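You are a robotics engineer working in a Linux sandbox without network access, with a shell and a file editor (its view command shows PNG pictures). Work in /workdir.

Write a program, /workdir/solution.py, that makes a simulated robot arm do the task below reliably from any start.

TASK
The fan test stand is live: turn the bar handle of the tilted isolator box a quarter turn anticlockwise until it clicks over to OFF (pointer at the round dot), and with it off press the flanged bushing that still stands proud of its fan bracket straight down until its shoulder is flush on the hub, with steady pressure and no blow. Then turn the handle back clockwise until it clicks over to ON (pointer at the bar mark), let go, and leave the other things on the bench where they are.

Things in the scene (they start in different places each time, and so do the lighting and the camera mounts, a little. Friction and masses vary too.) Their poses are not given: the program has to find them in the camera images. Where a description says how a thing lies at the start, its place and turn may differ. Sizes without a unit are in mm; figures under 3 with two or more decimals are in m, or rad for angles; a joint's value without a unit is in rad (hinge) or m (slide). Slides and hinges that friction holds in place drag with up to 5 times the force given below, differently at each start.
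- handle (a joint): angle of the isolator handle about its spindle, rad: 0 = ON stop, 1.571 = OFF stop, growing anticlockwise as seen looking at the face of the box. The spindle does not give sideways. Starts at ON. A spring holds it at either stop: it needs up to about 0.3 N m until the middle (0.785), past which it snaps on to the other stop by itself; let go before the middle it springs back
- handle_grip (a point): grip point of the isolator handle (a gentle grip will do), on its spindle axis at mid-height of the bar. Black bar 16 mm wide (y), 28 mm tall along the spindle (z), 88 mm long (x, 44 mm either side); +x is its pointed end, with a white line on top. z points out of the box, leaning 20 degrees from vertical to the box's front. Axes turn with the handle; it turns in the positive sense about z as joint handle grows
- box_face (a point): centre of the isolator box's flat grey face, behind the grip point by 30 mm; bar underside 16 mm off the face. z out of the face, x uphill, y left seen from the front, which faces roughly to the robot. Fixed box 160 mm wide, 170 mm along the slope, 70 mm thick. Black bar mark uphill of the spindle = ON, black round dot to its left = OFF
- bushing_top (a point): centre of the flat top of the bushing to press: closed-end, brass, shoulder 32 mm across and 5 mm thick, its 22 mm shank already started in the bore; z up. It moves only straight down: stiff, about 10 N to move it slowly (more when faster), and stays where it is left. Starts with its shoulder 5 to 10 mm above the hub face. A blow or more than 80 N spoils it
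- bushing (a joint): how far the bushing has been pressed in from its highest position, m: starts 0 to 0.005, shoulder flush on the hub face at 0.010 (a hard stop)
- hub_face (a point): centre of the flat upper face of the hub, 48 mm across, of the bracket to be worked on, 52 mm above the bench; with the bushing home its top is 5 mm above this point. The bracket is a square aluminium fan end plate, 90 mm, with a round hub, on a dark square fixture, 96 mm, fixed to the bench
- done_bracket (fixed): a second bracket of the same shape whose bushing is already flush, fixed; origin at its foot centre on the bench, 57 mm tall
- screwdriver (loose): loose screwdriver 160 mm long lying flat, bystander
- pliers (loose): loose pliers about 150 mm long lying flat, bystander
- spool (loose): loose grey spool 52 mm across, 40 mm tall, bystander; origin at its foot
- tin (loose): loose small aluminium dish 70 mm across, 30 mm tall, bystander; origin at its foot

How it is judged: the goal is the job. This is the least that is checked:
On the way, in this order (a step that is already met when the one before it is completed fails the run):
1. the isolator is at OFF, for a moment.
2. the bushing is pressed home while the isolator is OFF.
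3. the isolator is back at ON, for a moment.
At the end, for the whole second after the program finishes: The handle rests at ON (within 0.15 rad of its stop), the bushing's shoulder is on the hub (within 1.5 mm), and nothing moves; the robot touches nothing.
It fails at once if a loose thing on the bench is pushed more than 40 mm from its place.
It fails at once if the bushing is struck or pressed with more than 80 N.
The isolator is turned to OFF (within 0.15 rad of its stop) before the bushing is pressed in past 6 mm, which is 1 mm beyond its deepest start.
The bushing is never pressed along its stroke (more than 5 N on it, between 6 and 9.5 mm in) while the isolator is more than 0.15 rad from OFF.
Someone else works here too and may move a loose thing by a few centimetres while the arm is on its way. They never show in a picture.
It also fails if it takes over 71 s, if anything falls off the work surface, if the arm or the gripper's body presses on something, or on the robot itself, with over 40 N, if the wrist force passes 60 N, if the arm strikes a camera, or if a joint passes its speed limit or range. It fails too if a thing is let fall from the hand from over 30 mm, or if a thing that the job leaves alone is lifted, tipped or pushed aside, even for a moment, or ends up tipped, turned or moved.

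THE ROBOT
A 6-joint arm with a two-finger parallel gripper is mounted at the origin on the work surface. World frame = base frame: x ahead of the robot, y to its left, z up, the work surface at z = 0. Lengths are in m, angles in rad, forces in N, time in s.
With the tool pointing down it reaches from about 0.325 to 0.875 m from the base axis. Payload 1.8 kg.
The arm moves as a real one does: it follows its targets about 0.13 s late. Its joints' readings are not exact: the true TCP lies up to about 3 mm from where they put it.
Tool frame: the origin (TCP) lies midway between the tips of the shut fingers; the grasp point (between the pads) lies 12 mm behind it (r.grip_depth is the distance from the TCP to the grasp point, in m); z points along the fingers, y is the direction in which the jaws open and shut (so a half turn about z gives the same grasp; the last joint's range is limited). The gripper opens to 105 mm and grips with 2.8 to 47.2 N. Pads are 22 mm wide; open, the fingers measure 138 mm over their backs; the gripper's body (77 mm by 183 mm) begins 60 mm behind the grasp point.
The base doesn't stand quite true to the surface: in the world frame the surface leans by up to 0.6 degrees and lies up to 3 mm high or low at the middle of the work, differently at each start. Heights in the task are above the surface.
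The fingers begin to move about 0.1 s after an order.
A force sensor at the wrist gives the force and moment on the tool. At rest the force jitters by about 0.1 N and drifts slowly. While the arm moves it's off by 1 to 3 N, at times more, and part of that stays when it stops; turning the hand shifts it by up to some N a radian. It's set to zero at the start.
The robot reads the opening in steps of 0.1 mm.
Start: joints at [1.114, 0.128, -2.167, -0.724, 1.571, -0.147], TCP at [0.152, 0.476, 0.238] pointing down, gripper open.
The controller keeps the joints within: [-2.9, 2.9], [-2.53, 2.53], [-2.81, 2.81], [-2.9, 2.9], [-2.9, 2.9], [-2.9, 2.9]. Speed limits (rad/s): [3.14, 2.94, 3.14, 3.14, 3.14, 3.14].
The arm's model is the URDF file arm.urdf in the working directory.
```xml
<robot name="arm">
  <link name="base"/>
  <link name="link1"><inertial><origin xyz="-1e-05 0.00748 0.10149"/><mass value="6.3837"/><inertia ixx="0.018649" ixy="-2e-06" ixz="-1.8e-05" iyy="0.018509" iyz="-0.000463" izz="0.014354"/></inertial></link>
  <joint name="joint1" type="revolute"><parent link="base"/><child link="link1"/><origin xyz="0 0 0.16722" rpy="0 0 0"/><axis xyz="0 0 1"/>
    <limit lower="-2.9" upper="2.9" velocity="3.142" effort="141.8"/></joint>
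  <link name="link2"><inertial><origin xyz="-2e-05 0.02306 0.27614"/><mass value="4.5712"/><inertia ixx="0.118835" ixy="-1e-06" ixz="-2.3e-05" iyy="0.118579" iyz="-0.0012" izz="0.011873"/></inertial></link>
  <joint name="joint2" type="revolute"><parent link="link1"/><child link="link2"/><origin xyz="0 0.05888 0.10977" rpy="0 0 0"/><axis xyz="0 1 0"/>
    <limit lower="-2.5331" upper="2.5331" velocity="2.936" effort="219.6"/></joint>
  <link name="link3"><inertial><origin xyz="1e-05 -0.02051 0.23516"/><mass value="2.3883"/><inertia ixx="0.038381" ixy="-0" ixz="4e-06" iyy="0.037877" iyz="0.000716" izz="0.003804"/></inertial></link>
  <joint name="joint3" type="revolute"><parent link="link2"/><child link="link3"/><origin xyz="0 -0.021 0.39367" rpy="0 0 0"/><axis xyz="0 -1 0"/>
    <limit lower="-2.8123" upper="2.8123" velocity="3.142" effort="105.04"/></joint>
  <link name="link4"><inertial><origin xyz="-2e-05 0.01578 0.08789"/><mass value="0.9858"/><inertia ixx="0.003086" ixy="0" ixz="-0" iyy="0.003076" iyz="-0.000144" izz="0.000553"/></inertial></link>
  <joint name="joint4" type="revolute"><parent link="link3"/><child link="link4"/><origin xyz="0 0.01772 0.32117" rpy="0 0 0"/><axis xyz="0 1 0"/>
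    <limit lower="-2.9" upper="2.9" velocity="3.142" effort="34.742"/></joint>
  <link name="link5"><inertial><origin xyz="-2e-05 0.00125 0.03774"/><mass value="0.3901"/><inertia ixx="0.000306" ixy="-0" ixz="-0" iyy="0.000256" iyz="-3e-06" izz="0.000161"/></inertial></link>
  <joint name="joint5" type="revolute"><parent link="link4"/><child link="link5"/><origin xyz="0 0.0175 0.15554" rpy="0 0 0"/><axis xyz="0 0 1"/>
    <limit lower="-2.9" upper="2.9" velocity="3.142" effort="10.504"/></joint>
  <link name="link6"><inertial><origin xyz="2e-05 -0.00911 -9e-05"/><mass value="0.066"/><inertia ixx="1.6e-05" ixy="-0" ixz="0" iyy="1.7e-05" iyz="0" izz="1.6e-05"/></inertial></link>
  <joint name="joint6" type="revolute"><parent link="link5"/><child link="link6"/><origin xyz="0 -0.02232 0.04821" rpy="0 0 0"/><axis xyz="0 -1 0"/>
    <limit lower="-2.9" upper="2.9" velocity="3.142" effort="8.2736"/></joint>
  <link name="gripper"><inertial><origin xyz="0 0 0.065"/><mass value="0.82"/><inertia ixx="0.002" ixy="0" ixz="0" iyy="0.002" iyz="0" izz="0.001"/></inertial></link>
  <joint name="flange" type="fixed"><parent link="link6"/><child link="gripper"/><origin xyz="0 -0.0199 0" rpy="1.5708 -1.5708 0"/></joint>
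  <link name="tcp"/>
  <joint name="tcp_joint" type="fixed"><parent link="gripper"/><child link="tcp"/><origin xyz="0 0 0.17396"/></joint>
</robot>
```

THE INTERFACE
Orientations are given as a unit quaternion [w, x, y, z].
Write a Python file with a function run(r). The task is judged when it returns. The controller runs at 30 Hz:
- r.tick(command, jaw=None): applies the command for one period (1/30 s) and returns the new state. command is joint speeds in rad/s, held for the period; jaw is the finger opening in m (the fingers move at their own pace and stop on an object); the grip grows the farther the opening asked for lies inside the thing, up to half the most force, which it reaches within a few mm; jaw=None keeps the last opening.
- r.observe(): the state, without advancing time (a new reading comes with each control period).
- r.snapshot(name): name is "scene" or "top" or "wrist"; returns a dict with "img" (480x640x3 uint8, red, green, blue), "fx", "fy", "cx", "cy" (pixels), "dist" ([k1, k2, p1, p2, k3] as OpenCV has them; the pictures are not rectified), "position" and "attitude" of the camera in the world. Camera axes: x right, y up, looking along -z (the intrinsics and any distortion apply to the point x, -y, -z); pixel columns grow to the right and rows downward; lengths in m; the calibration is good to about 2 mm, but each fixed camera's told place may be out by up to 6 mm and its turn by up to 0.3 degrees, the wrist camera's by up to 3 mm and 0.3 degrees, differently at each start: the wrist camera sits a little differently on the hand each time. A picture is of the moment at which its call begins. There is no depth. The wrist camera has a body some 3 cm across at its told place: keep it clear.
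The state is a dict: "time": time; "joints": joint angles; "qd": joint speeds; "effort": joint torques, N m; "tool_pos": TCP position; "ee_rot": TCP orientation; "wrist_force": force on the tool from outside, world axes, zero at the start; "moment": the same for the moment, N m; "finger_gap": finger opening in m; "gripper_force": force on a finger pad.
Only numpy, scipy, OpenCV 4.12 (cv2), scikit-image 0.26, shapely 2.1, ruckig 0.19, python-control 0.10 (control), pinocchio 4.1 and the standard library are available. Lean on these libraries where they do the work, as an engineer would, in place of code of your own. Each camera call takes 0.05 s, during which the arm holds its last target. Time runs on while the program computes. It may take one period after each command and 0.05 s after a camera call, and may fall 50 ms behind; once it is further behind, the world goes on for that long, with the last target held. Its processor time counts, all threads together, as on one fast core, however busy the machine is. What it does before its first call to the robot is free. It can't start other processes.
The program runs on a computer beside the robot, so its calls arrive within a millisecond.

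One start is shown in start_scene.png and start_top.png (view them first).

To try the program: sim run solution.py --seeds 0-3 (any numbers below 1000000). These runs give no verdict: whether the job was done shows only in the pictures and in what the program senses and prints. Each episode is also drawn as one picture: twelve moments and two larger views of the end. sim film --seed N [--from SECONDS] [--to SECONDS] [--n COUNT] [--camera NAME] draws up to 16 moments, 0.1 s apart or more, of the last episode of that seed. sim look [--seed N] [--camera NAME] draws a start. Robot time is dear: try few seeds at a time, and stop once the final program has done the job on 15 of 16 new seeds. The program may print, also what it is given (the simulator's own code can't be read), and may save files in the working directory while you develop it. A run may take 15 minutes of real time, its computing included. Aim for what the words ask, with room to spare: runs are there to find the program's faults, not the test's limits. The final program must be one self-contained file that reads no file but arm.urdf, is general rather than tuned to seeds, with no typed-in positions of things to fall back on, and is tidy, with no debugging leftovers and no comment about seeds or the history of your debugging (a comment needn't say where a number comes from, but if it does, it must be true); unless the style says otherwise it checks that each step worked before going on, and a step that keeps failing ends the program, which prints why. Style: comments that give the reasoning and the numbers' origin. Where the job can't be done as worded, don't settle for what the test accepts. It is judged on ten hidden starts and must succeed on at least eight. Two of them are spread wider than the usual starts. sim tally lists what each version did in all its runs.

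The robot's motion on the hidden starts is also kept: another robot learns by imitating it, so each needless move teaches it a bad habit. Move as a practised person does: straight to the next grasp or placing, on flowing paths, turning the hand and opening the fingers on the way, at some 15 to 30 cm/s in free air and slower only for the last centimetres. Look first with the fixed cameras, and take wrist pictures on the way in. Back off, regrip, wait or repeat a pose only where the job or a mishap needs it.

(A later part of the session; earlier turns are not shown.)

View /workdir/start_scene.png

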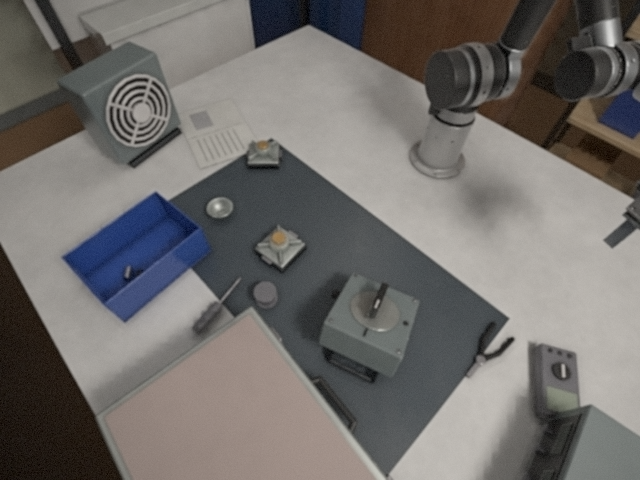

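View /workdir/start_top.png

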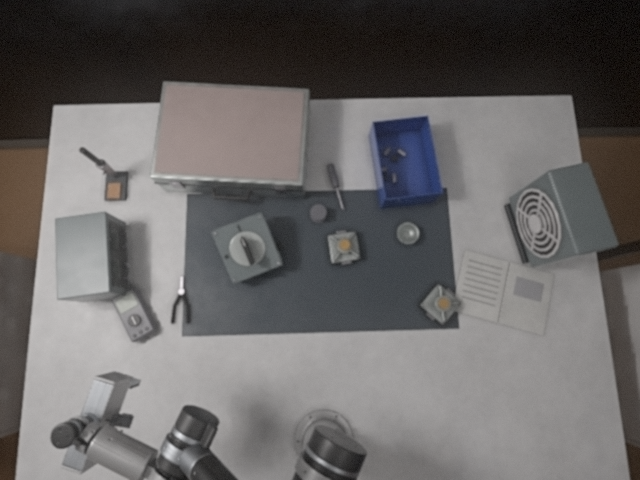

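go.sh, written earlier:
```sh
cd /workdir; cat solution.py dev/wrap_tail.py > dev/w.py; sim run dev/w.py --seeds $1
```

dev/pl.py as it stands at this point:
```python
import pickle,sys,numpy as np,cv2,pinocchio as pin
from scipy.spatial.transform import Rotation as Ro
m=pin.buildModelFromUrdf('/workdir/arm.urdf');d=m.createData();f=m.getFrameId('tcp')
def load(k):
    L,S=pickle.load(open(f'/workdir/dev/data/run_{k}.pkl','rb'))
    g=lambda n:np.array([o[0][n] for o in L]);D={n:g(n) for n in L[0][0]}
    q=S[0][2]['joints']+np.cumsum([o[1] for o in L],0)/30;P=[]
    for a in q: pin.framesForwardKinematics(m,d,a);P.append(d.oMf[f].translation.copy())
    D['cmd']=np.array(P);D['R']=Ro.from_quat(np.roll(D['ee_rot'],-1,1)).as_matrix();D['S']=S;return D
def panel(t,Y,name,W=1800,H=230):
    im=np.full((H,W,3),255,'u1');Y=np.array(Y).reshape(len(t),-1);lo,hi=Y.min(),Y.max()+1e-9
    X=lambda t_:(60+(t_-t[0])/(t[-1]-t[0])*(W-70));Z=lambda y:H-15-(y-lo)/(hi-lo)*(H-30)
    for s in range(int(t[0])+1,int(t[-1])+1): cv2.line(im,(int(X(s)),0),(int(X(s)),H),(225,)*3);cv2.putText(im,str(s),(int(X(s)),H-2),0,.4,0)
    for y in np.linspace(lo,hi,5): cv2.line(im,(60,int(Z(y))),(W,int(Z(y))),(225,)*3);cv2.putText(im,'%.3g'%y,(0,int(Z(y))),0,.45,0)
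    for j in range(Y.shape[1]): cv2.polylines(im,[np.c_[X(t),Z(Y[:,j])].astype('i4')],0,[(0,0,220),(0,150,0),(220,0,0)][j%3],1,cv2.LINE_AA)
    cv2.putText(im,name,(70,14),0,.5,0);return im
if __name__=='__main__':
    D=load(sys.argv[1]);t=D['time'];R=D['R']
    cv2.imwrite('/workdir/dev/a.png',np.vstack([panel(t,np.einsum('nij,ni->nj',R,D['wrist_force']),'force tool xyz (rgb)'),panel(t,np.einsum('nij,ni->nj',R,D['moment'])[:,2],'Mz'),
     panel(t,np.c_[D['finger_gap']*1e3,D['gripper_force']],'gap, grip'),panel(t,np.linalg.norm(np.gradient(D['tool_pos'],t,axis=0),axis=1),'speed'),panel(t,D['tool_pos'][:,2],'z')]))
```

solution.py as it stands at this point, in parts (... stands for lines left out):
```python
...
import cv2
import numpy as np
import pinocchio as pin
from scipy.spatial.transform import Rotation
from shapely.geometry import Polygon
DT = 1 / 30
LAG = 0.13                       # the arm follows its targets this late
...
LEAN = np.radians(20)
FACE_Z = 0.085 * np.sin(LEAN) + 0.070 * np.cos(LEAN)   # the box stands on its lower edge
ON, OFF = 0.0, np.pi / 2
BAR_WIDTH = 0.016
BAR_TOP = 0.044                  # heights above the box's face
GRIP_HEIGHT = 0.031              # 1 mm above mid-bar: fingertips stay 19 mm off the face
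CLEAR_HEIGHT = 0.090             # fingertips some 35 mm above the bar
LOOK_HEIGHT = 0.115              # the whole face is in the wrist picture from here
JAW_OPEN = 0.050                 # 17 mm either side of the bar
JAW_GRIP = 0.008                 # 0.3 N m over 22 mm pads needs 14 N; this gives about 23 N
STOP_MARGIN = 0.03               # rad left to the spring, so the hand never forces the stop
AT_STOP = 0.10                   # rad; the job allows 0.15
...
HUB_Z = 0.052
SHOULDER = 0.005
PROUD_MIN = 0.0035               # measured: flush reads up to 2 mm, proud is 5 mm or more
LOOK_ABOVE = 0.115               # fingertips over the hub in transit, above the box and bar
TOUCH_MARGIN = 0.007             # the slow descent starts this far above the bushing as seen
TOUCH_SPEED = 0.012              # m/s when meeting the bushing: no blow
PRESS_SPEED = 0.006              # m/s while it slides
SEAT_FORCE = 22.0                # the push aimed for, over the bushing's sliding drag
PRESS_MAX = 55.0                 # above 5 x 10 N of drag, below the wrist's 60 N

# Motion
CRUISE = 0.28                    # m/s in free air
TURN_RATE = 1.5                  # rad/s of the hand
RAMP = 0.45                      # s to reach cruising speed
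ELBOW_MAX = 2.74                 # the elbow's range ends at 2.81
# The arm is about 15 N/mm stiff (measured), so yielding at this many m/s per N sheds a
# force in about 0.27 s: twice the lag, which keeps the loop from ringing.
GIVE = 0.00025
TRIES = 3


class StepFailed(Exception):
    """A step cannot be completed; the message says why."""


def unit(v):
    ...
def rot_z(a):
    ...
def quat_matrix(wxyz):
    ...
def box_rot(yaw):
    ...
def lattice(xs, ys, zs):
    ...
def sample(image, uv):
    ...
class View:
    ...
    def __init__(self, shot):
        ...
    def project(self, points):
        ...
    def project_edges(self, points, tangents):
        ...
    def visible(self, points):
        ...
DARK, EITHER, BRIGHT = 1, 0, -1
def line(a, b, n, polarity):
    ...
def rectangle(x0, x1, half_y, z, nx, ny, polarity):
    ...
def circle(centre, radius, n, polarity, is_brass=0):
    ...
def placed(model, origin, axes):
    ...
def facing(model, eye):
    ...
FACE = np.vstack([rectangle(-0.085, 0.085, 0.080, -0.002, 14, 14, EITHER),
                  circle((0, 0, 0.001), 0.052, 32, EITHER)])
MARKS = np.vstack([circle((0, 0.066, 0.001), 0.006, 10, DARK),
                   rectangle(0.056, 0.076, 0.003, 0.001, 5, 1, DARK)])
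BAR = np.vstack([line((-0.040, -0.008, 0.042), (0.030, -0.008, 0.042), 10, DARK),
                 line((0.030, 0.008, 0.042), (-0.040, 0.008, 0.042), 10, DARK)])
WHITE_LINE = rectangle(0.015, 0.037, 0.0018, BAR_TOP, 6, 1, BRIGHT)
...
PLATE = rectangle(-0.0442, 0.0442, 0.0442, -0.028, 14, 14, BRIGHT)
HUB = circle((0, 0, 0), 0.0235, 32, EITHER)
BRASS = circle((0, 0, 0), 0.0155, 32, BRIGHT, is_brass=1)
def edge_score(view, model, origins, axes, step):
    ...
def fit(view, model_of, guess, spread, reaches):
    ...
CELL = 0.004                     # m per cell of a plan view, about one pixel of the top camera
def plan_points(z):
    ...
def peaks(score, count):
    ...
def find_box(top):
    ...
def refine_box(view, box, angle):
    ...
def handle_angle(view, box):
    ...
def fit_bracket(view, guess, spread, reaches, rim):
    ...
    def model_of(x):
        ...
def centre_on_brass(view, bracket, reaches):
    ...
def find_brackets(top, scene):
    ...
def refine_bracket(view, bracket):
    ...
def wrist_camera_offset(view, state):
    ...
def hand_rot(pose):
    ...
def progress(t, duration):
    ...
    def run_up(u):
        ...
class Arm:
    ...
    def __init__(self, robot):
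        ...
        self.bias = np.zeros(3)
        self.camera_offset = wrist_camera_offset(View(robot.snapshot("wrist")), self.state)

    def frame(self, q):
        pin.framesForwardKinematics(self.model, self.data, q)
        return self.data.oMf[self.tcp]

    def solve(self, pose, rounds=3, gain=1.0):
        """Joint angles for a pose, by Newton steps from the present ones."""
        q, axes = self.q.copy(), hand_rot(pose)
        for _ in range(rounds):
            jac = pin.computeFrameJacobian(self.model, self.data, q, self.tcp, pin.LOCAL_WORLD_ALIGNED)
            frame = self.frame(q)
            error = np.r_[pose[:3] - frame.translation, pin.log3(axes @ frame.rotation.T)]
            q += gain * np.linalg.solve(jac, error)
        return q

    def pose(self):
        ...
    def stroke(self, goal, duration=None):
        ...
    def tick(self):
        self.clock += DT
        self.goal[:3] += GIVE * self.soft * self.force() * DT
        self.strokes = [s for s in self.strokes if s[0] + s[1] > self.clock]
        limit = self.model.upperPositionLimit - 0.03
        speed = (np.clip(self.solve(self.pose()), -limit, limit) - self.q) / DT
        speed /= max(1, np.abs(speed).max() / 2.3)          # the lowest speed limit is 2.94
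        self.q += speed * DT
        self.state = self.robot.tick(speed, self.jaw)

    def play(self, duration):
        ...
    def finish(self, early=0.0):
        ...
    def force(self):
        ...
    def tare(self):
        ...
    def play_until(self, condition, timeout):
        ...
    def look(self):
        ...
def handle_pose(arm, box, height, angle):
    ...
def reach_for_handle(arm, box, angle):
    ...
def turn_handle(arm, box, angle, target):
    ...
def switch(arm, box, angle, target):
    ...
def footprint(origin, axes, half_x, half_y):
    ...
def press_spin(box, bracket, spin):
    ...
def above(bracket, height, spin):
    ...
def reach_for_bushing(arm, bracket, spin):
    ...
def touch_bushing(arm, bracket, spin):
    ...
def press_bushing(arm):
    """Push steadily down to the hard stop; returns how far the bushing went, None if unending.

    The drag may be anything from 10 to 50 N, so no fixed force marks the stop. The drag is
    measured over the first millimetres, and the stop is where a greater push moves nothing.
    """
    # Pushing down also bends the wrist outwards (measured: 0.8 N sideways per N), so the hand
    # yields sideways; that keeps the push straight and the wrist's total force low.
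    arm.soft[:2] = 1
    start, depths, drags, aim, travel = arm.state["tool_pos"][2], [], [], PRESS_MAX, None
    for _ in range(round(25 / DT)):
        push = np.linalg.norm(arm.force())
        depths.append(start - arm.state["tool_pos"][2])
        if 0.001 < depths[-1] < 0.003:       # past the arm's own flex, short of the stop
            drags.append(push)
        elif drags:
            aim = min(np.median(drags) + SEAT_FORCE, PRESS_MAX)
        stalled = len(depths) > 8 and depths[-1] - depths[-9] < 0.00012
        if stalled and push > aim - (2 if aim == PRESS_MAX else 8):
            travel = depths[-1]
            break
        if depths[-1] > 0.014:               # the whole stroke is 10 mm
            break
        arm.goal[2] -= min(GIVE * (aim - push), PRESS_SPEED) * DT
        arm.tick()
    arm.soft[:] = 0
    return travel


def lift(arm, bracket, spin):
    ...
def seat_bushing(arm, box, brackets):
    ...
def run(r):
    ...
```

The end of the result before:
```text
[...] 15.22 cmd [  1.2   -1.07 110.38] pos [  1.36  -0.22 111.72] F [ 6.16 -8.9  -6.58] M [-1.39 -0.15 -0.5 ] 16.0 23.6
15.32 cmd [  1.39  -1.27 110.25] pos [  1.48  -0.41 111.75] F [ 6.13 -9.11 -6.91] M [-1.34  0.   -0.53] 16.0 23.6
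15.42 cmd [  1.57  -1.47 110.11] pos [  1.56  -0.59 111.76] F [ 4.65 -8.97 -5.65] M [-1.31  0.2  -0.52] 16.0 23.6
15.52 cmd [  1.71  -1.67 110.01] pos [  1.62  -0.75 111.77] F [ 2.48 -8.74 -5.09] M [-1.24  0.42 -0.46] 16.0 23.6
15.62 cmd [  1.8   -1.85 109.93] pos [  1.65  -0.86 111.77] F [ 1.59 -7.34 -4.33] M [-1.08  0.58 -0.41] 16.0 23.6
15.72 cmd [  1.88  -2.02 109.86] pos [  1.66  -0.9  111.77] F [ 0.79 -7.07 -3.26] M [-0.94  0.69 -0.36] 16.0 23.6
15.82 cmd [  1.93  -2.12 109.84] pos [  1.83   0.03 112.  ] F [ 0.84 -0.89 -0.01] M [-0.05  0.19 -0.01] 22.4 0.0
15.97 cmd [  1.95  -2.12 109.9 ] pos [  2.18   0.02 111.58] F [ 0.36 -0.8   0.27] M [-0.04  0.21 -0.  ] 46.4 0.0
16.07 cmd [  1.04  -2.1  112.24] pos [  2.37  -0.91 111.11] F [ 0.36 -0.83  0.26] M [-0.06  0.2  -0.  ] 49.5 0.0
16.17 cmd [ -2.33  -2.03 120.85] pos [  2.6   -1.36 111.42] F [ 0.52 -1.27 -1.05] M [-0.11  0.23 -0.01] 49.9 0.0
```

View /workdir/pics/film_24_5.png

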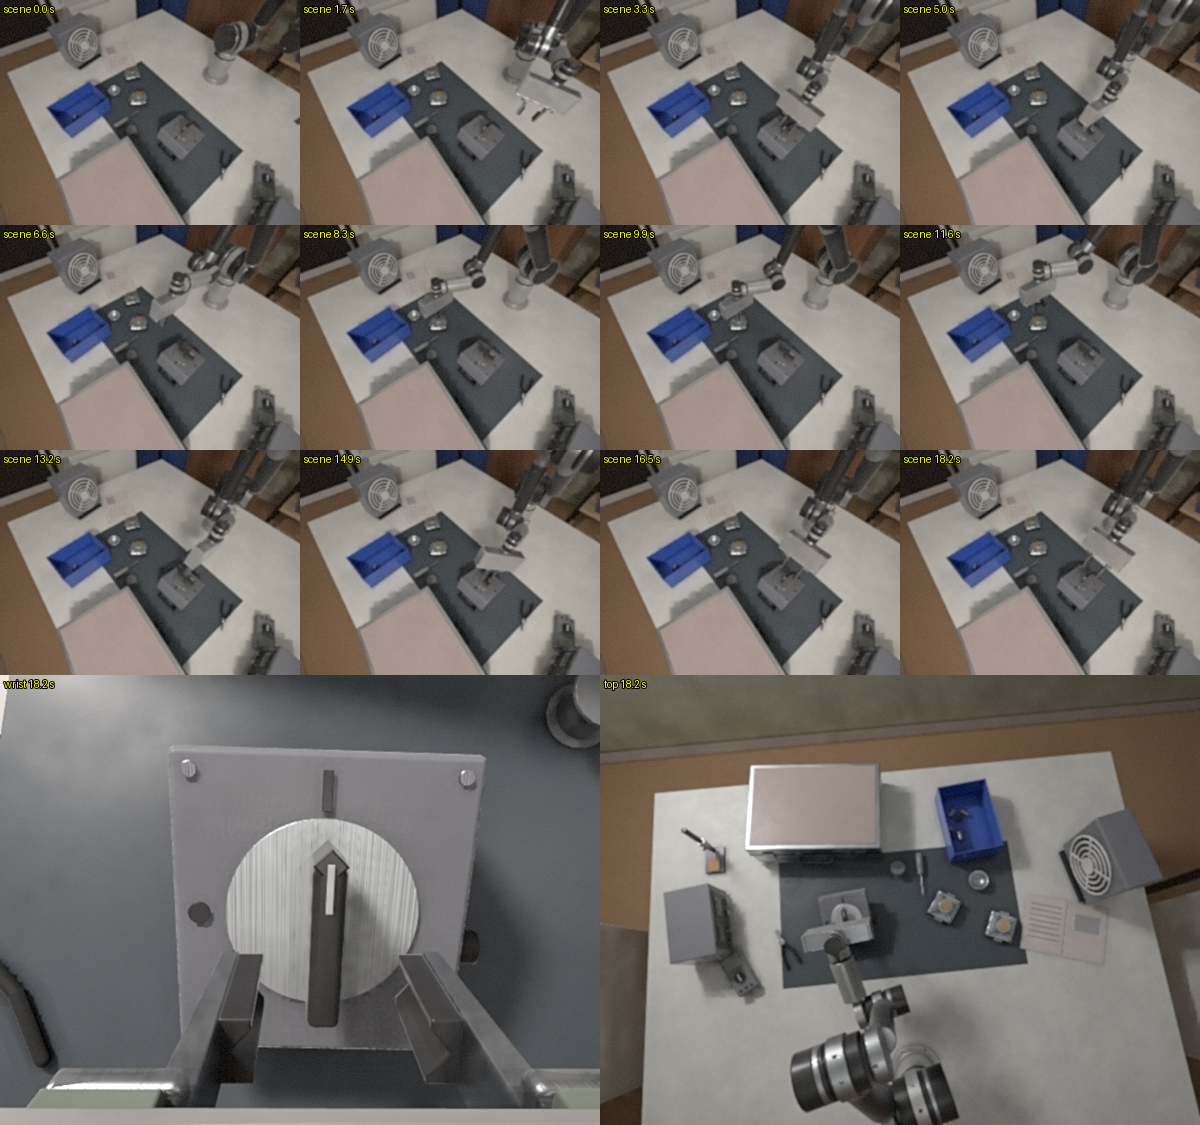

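```bash
cd /workdir/dev; cat > p3.py <<'E'
from pl import *
np.set_printoptions(precision=2,suppress=True,linewidth=200)
L,S=pickle.load(open('data/run_88365.pkl','rb'));D=load(88365);t=D['time']
qc=S[0][2]['joints']+np.cumsum([o[1] for o in L],0)/30
for lo,hi in((3.3,5.1),(9.9,11.0),(14.1,15.7)):
  for i in np.where((t>=lo)&(t<=hi))[0][::3]:
    q=D['joints'][i];g=pin.computeGeneralizedGravity(m,d,q).copy();J=pin.computeFrameJacobian(m,d,q,f,pin.LOCAL_WORLD_ALIGNED)
    print('%.1f'%t[i],'err',(qc[i-3]-q)[:5]*1e3,'tau',(D['effort'][i]-g)[:5],'ext',(J[:3].T@D['wrist_force'][i])[:5])
  print()
E
python p3.py
```

```text
3.3 err [-0.    3.11  0.05  0.26 -0.62] tau [-11.21  14.71   7.71  -2.69  -1.04] ext [-0.59 -0.44  0.31 -0.23 -0.24]
3.4 err [ 0.34  3.12 -0.34  0.31 -0.15] tau [-11.43  17.46   7.8   -2.71  -0.87] ext [-0.75 -0.02 -0.11  0.01 -0.31]
3.5 err [ 0.35  3.08 -0.39  0.33 -0.16] tau [-11.3   19.58   8.36  -2.73  -0.9 ] ext [-0.65 -0.03 -0.17  0.01 -0.28]
3.6 err [ 0.33  2.25 -0.41  1.88 -0.13] tau [-11.04  17.58   8.62  -1.68  -0.93] ext [ 0.04 -2.29 -0.86 -0.85 -0.2 ]
3.7 err [ 0.33  1.62 -0.62  2.65 -0.19] tau [-10.95  17.28   8.16  -1.48  -0.92] ext [ 0.44 -2.91 -0.9  -1.11 -0.08]
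3.8 err [ 0.34  0.96 -1.21  2.72 -0.32] tau [-10.82  15.14   7.32  -1.44  -0.93] ext [ 0.62 -2.76 -0.95 -1.04 -0.  ]
3.9 err [ 0.39  0.29 -1.81  2.83 -0.52] tau [-10.66  13.02   6.46  -1.39  -0.94] ext [ 2.13 -2.27 -1.1  -0.81  0.62]
4.0 err [ 0.47 -0.37 -2.37  2.93 -0.8 ] tau [-10.29  11.     5.62  -1.34  -0.97] ext [ 2.91 -2.8  -0.77 -1.08  0.94]
4.1 err [ 0.66 -1.05 -2.89  3.06 -1.15] tau [-9.68  8.74  4.82 -1.26 -0.99] ext [ 4.21 -2.86 -1.54 -1.    1.39]
4.2 err [ 0.98 -1.77 -3.37  3.26 -1.47] tau [-8.82  6.4   3.94 -1.18 -1.04] ext [ 5.21 -2.87 -2.1  -0.93  1.75]
4.3 err [ 1.43 -2.54 -3.97  3.36 -2.01] tau [-7.75  3.89  2.92 -1.12 -1.23] ext [ 5.79 -3.12 -2.96 -0.91  1.89]
4.4 err [ 1.97 -3.36 -4.65  3.45 -2.54] tau [-6.58  1.08  1.67 -1.08 -1.46] ext [ 5.91 -3.29 -3.13 -0.96  1.91]
4.5 err [ 2.53 -4.33 -5.5   3.47 -2.91] tau [-5.37 -1.99  0.24 -1.05 -1.5 ] ext [ 7.03 -2.81 -4.74 -0.53  2.25]
4.6 err [ 3.16 -5.35 -6.52  3.37 -3.39] tau [-4.01 -5.21 -1.53 -1.11 -1.67] ext [ 7.06 -2.91 -5.69 -0.45  2.18]
4.7 err [ 3.81 -6.43 -7.76  3.08 -3.64] tau [-2.64 -8.6  -3.62 -1.25 -1.77] ext [ 7.62 -2.66 -6.94 -0.17  2.31]
4.8 err [ 4.48 -7.46 -8.93  2.77 -3.89] tau [ -1.22 -12.07  -4.72  -1.45  -1.86] ext [ 7.56 -2.89 -4.47 -0.61  2.49]
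4.9 err [  5.2   -8.55 -10.18   2.46  -4.14] tau [  0.28 -15.46  -6.14  -1.58  -1.96] ext [ 7.64 -3.72 -2.56 -1.23  2.64]
5.0 err [  5.97  -9.15 -10.96   2.16  -4.44] tau [  1.8  -15.52  -7.    -1.59  -2.06] ext [ 6.87  0.92 -1.53  0.6   2.69]
5.1 err [  6.75  -9.83 -11.54   2.24  -4.69] tau [  3.33 -17.11  -7.66  -1.58  -2.15] ext [ 6.79  1.38 -0.55  0.66  2.77]

9.9 err [ 0.66  2.72 -2.03  3.05  0.44] tau [ 1.11 21.57 -9.11 -1.29 -0.63] ext [ 0.53 -5.62  1.28 -1.51  0.08]
10.0 err [ 0.67  2.74 -2.15  3.24  0.42] tau [ 1.18 21.64 -9.27 -1.21 -0.64] ext [ 0.41 -6.    1.56 -1.68  0.04]
10.1 err [ 0.67  3.41 -1.81  4.21  0.48] tau [ 1.22 24.67 -8.57 -0.67 -0.63] ext [ 0.89 -9.71  0.84 -2.18  0.04]
10.2 err [ 0.68  4.   -1.71  4.78  0.46] tau [ 1.27 25.9  -8.62 -0.46 -0.63] ext [  0.85 -10.64   0.88  -2.38  -0.01]
10.3 err [ 0.71  4.17 -1.99  5.31  0.46] tau [ 1.3  26.3  -8.97 -0.26 -0.63] ext [  0.79 -10.88   1.27  -2.56  -0.02]
10.4 err [ 0.73  4.22 -2.32  5.74  0.48] tau [ 1.35 26.49 -9.39 -0.07 -0.63] ext [  0.78 -11.09   1.74  -2.76   0.  ]
10.5 err [ 0.77  4.31 -2.61  6.2   0.46] tau [ 1.39 26.77 -9.76  0.14 -0.63] ext [  1.   -11.48   2.15  -2.98   0.1 ]
10.6 err [ 0.8   4.44 -2.85  6.68  0.47] tau [  1.45  27.1  -10.09   0.36  -0.63] ext [  0.76 -11.79   2.46  -3.15   0.02]
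10.7 err [ 0.83  4.53 -3.08  7.12  0.47] tau [  1.51  27.44 -10.39   0.56  -0.62] ext [  0.63 -12.28   2.87  -3.39  -0.02]
10.8 err [ 0.85  4.68 -3.32  7.54  0.46] tau [  1.55  27.75 -10.69   0.75  -0.63] ext [  0.67 -12.65   3.26  -3.6    0.01]
10.9 err [ 0.87  4.8  -3.55  7.93  0.45] tau [  1.59  27.66 -10.91   0.96  -0.63] ext [  0.64 -12.9    3.46  -3.71   0.  ]
11.0 err [ 0.89  3.84 -3.66  8.92  0.45] tau [  1.58  10.47 -11.22   2.45  -0.63] ext [  0.63 -12.96   3.88  -3.86   0.03]

14.1 err [-1.09  0.86  0.07  0.41  0.84] tau [-3.37  7.88  8.24 -2.69  0.89] ext [ 0.41  0.39 -3.47  0.65 -0.11]
14.2 err [-1.09  0.65 -0.31  0.27  0.85] tau [-3.36  6.98  7.54 -2.78  0.9 ] ext [ 0.4   0.46 -3.7   0.71 -0.13]
14.3 err [-1.09  0.36 -0.91 -0.03  0.91] tau [-3.36  6.03  6.68 -2.91  0.9 ] ext [ 0.17  0.44 -3.25  0.64 -0.18]
14.4 err [-1.08  0.07 -1.62 -0.31  0.96] tau [-3.36  5.25  5.86 -3.06  0.89] ext [-0.25  0.19 -1.88  0.34 -0.25]
14.5 err [-1.05 -0.17 -2.24 -0.53  1.04] tau [-3.4   4.59  5.29 -3.15  0.89] ext [-0.35  0.07 -0.31  0.07 -0.16]
14.6 err [-1.05 -0.31 -2.6  -0.49  1.21] tau [-3.47  4.21  5.17 -3.15  0.9 ] ext [-1.87 -0.26  2.35 -0.44 -0.57]
14.7 err [-1.06 -0.41 -2.68 -0.22  1.37] tau [-3.71  4.22  4.38 -2.98  0.91] ext [-2.82  0.04  3.64 -0.49 -0.82]
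14.8 err [-1.2  -0.37 -2.4   0.36  1.7 ] tau [-4.12  4.67  5.35 -2.7   0.93] ext [-4.55  1.08  2.24  0.15 -1.57]
14.9 err [-1.37 -0.14 -2.    0.81  2.1 ] tau [-4.85  5.6   5.89 -2.47  0.96] ext [-6.13  1.66  2.23  0.39 -2.17]
15.0 err [-1.76  0.13 -1.64  1.11  2.77] tau [-5.89  6.85  6.34 -2.3   1.17] ext [-6.58  1.74  2.16  0.44 -2.35]
15.1 err [-2.27  0.6  -1.23  1.3   3.56] tau [-7.11  8.32  6.95 -2.19  1.38] ext [-8.11  2.85  0.98  1.07 -2.99]
15.2 err [-2.33  1.11 -0.73  1.38  3.6 ] tau [-5.86 10.15  7.67 -2.15  1.62] ext [-5.65  2.87  0.05  1.21 -2.09]
15.3 err [-2.62  1.68 -0.31  1.3   3.78] tau [-6.82 11.8   8.18 -2.18  1.7 ] ext [-5.75  3.06 -0.07  1.31 -2.12]
15.4 err [-2.73  2.18  0.04  1.17  3.91] tau [-7.03 13.43  8.69 -2.24  1.77] ext [-5.42  2.62 -0.37  1.16 -2.04]
15.5 err [-2.88  2.73  0.41  0.99  3.99] tau [-7.43 14.87  9.15 -2.33  1.85] ext [-4.91  2.66 -1.16  1.29 -1.9 ]
15.6 err [-3.11  3.12  0.64  0.8   4.05] tau [-7.99 15.99  9.4  -2.43  1.91] ext [-4.04  2.34 -1.2   1.16 -1.58]
```

```bash
cd /workdir; cat > dev/ed.py <<'E'
s=open('solution.py').read()
def rep(a,b):
    global s
    assert s.count(a)==1,a
    s=s.replace(a,b)
rep('''# The arm is about 15 N/mm stiff (measured), so yielding at this many m/s per N sheds a
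# force in about 0.27 s: twice the lag, which keeps the loop from ringing.
GIVE = 0.00025
''','''# To shed a force the targets move the way that force bends the servos (N m/rad; measured,
# the last taken as like its neighbour). A time of about twice the lag avoids ringing.
SERVO_STIFFNESS = np.array([2000, 3000, 1400, 450, 350, 350])
YIELD_TIME = 0.22
''')
rep('''PRESS_MAX = 55.0 ''','''PRESS_GAIN = 0.00025             # m/s per N short of the aim; the arm is 14 N/mm (measured)
PRESS_MAX = 55.0 ''')
rep("min(GIVE * (aim","min(PRESS_GAIN * (aim")
rep('''        self.goal[:3] += GIVE * self.soft * self.force() * DT
''','''        if self.soft.any():
            jac = self.jacobian(self.q)
            bend = jac[:3].T @ (self.soft * self.force()) / SERVO_STIFFNESS
            self.goal += jac @ bend * DT / YIELD_TIME
''')
rep('''            jac = pin.computeFrameJacobian(self.model, self.data, q, self.tcp, pin.LOCAL_WORLD_ALIGNED)
            frame''','''            jac, frame''')
rep("jac, frame = self.frame(q)","jac, frame = self.jacobian(q), self.frame(q)")
rep('''    def solve(self''','''    def jacobian(self, q):
        return pin.computeFrameJacobian(self.model, self.data, q, self.tcp, pin.LOCAL_WORLD_ALIGNED)

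    def solve(self''')
open('solution.py','w').write(s)
E
python dev/ed.py; sh dev/go.sh 5; sh dev/go.sh 18; sh dev/go.sh 12-13
cat > dev/p4.py <<'E'
from pl import *
P=[]
for k in sys.argv[1:]:
    D=load(k);t=D['time'];P.append(panel(t,np.einsum('nij,ni->nj',D['R'],D['wrist_force']),k+' force tool xyz (rgb)',H=260))
cv2.imwrite('/workdir/dev/a.png',np.vstack(P))
E
python dev/p4.py 88365 85124 97786 4956
```

View /workdir/dev/a.png

```text
seed 5: ran (17.47 s, 0.07 s of it while the program computed)
  peaks (forces smoothed over 0.04 s; joint_speed as a share of its limit): {'wrist_N': 31.72, 'joint_speed': 0.43}
  printed:
    handle at 1.56 rad
    bracket [ 0.5349 -0.1599  0.0522  0.9578  0.0063] [ 0.5358 -0.158   0.0473  0.9995  0.0067]
    bushing seen 6.7 mm proud, pressed 5.4 mm
    handle at -0.01 rad
    Done: bushing home, isolator back ON.
    log 88365
seed 5 drawn, picture: /workdir/pics/film_25_5.png
1 run
seed 18: ran (16.95 s, 0.08 s of it while the program computed)
  peaks (forces smoothed over 0.04 s; joint_speed as a share of its limit): {'wrist_N': 31.44, 'joint_speed': 0.43}
  printed:
    handle at 1.57 rad
    bracket [ 0.5526 -0.0972  0.0523  0.2434  0.0066] [ 0.5512 -0.098   0.0509  0.2709  0.0063]
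    bushing seen 6.3 mm proud, pressed 5.8 mm
    handle at -0.01 rad
    Done: bushing home, isolator back ON.
    log 85124
seed 18 drawn, picture: /workdir/pics/film_26_18.png
1 run
seed 12: ran (19.91 s, 0.11 s of it while the program computed)
  peaks (forces smoothed over 0.04 s; joint_speed as a share of its limit): {'wrist_N': 31.3, 'joint_speed': 0.43}
  printed:
    handle at 1.56 rad
    bracket [ 0.4413 -0.3692  0.0522  1.3485  0.008 ] [ 0.4407 -0.3729  0.0523  1.3611  0.0087]
    bushing seen 8.7 mm proud, pressed 8.9 mm
    handle at -0.00 rad
    Done: bushing home, isolator back ON.
    log 97786
seed 13: ran (19.45 s, 0.05 s of it while the program computed)
  peaks (forces smoothed over 0.04 s; joint_speed as a share of its limit): {'wrist_N': 30.31, 'joint_speed': 0.43}
  printed:
    handle at 1.57 rad
    bracket [ 0.5311 -0.3841  0.0522  1.3242  0.0087] [ 0.5266 -0.3857  0.047   1.3264  0.009 ]
    bushing seen 9.0 mm proud, pressed 8.1 mm
    handle at -0.00 rad
    Done: bushing home, isolator back ON.
    log 4956
seed 12 drawn, picture: /workdir/pics/film_28_12.png
seed 13 drawn, picture: /workdir/pics/film_28_13.png
2 run
```

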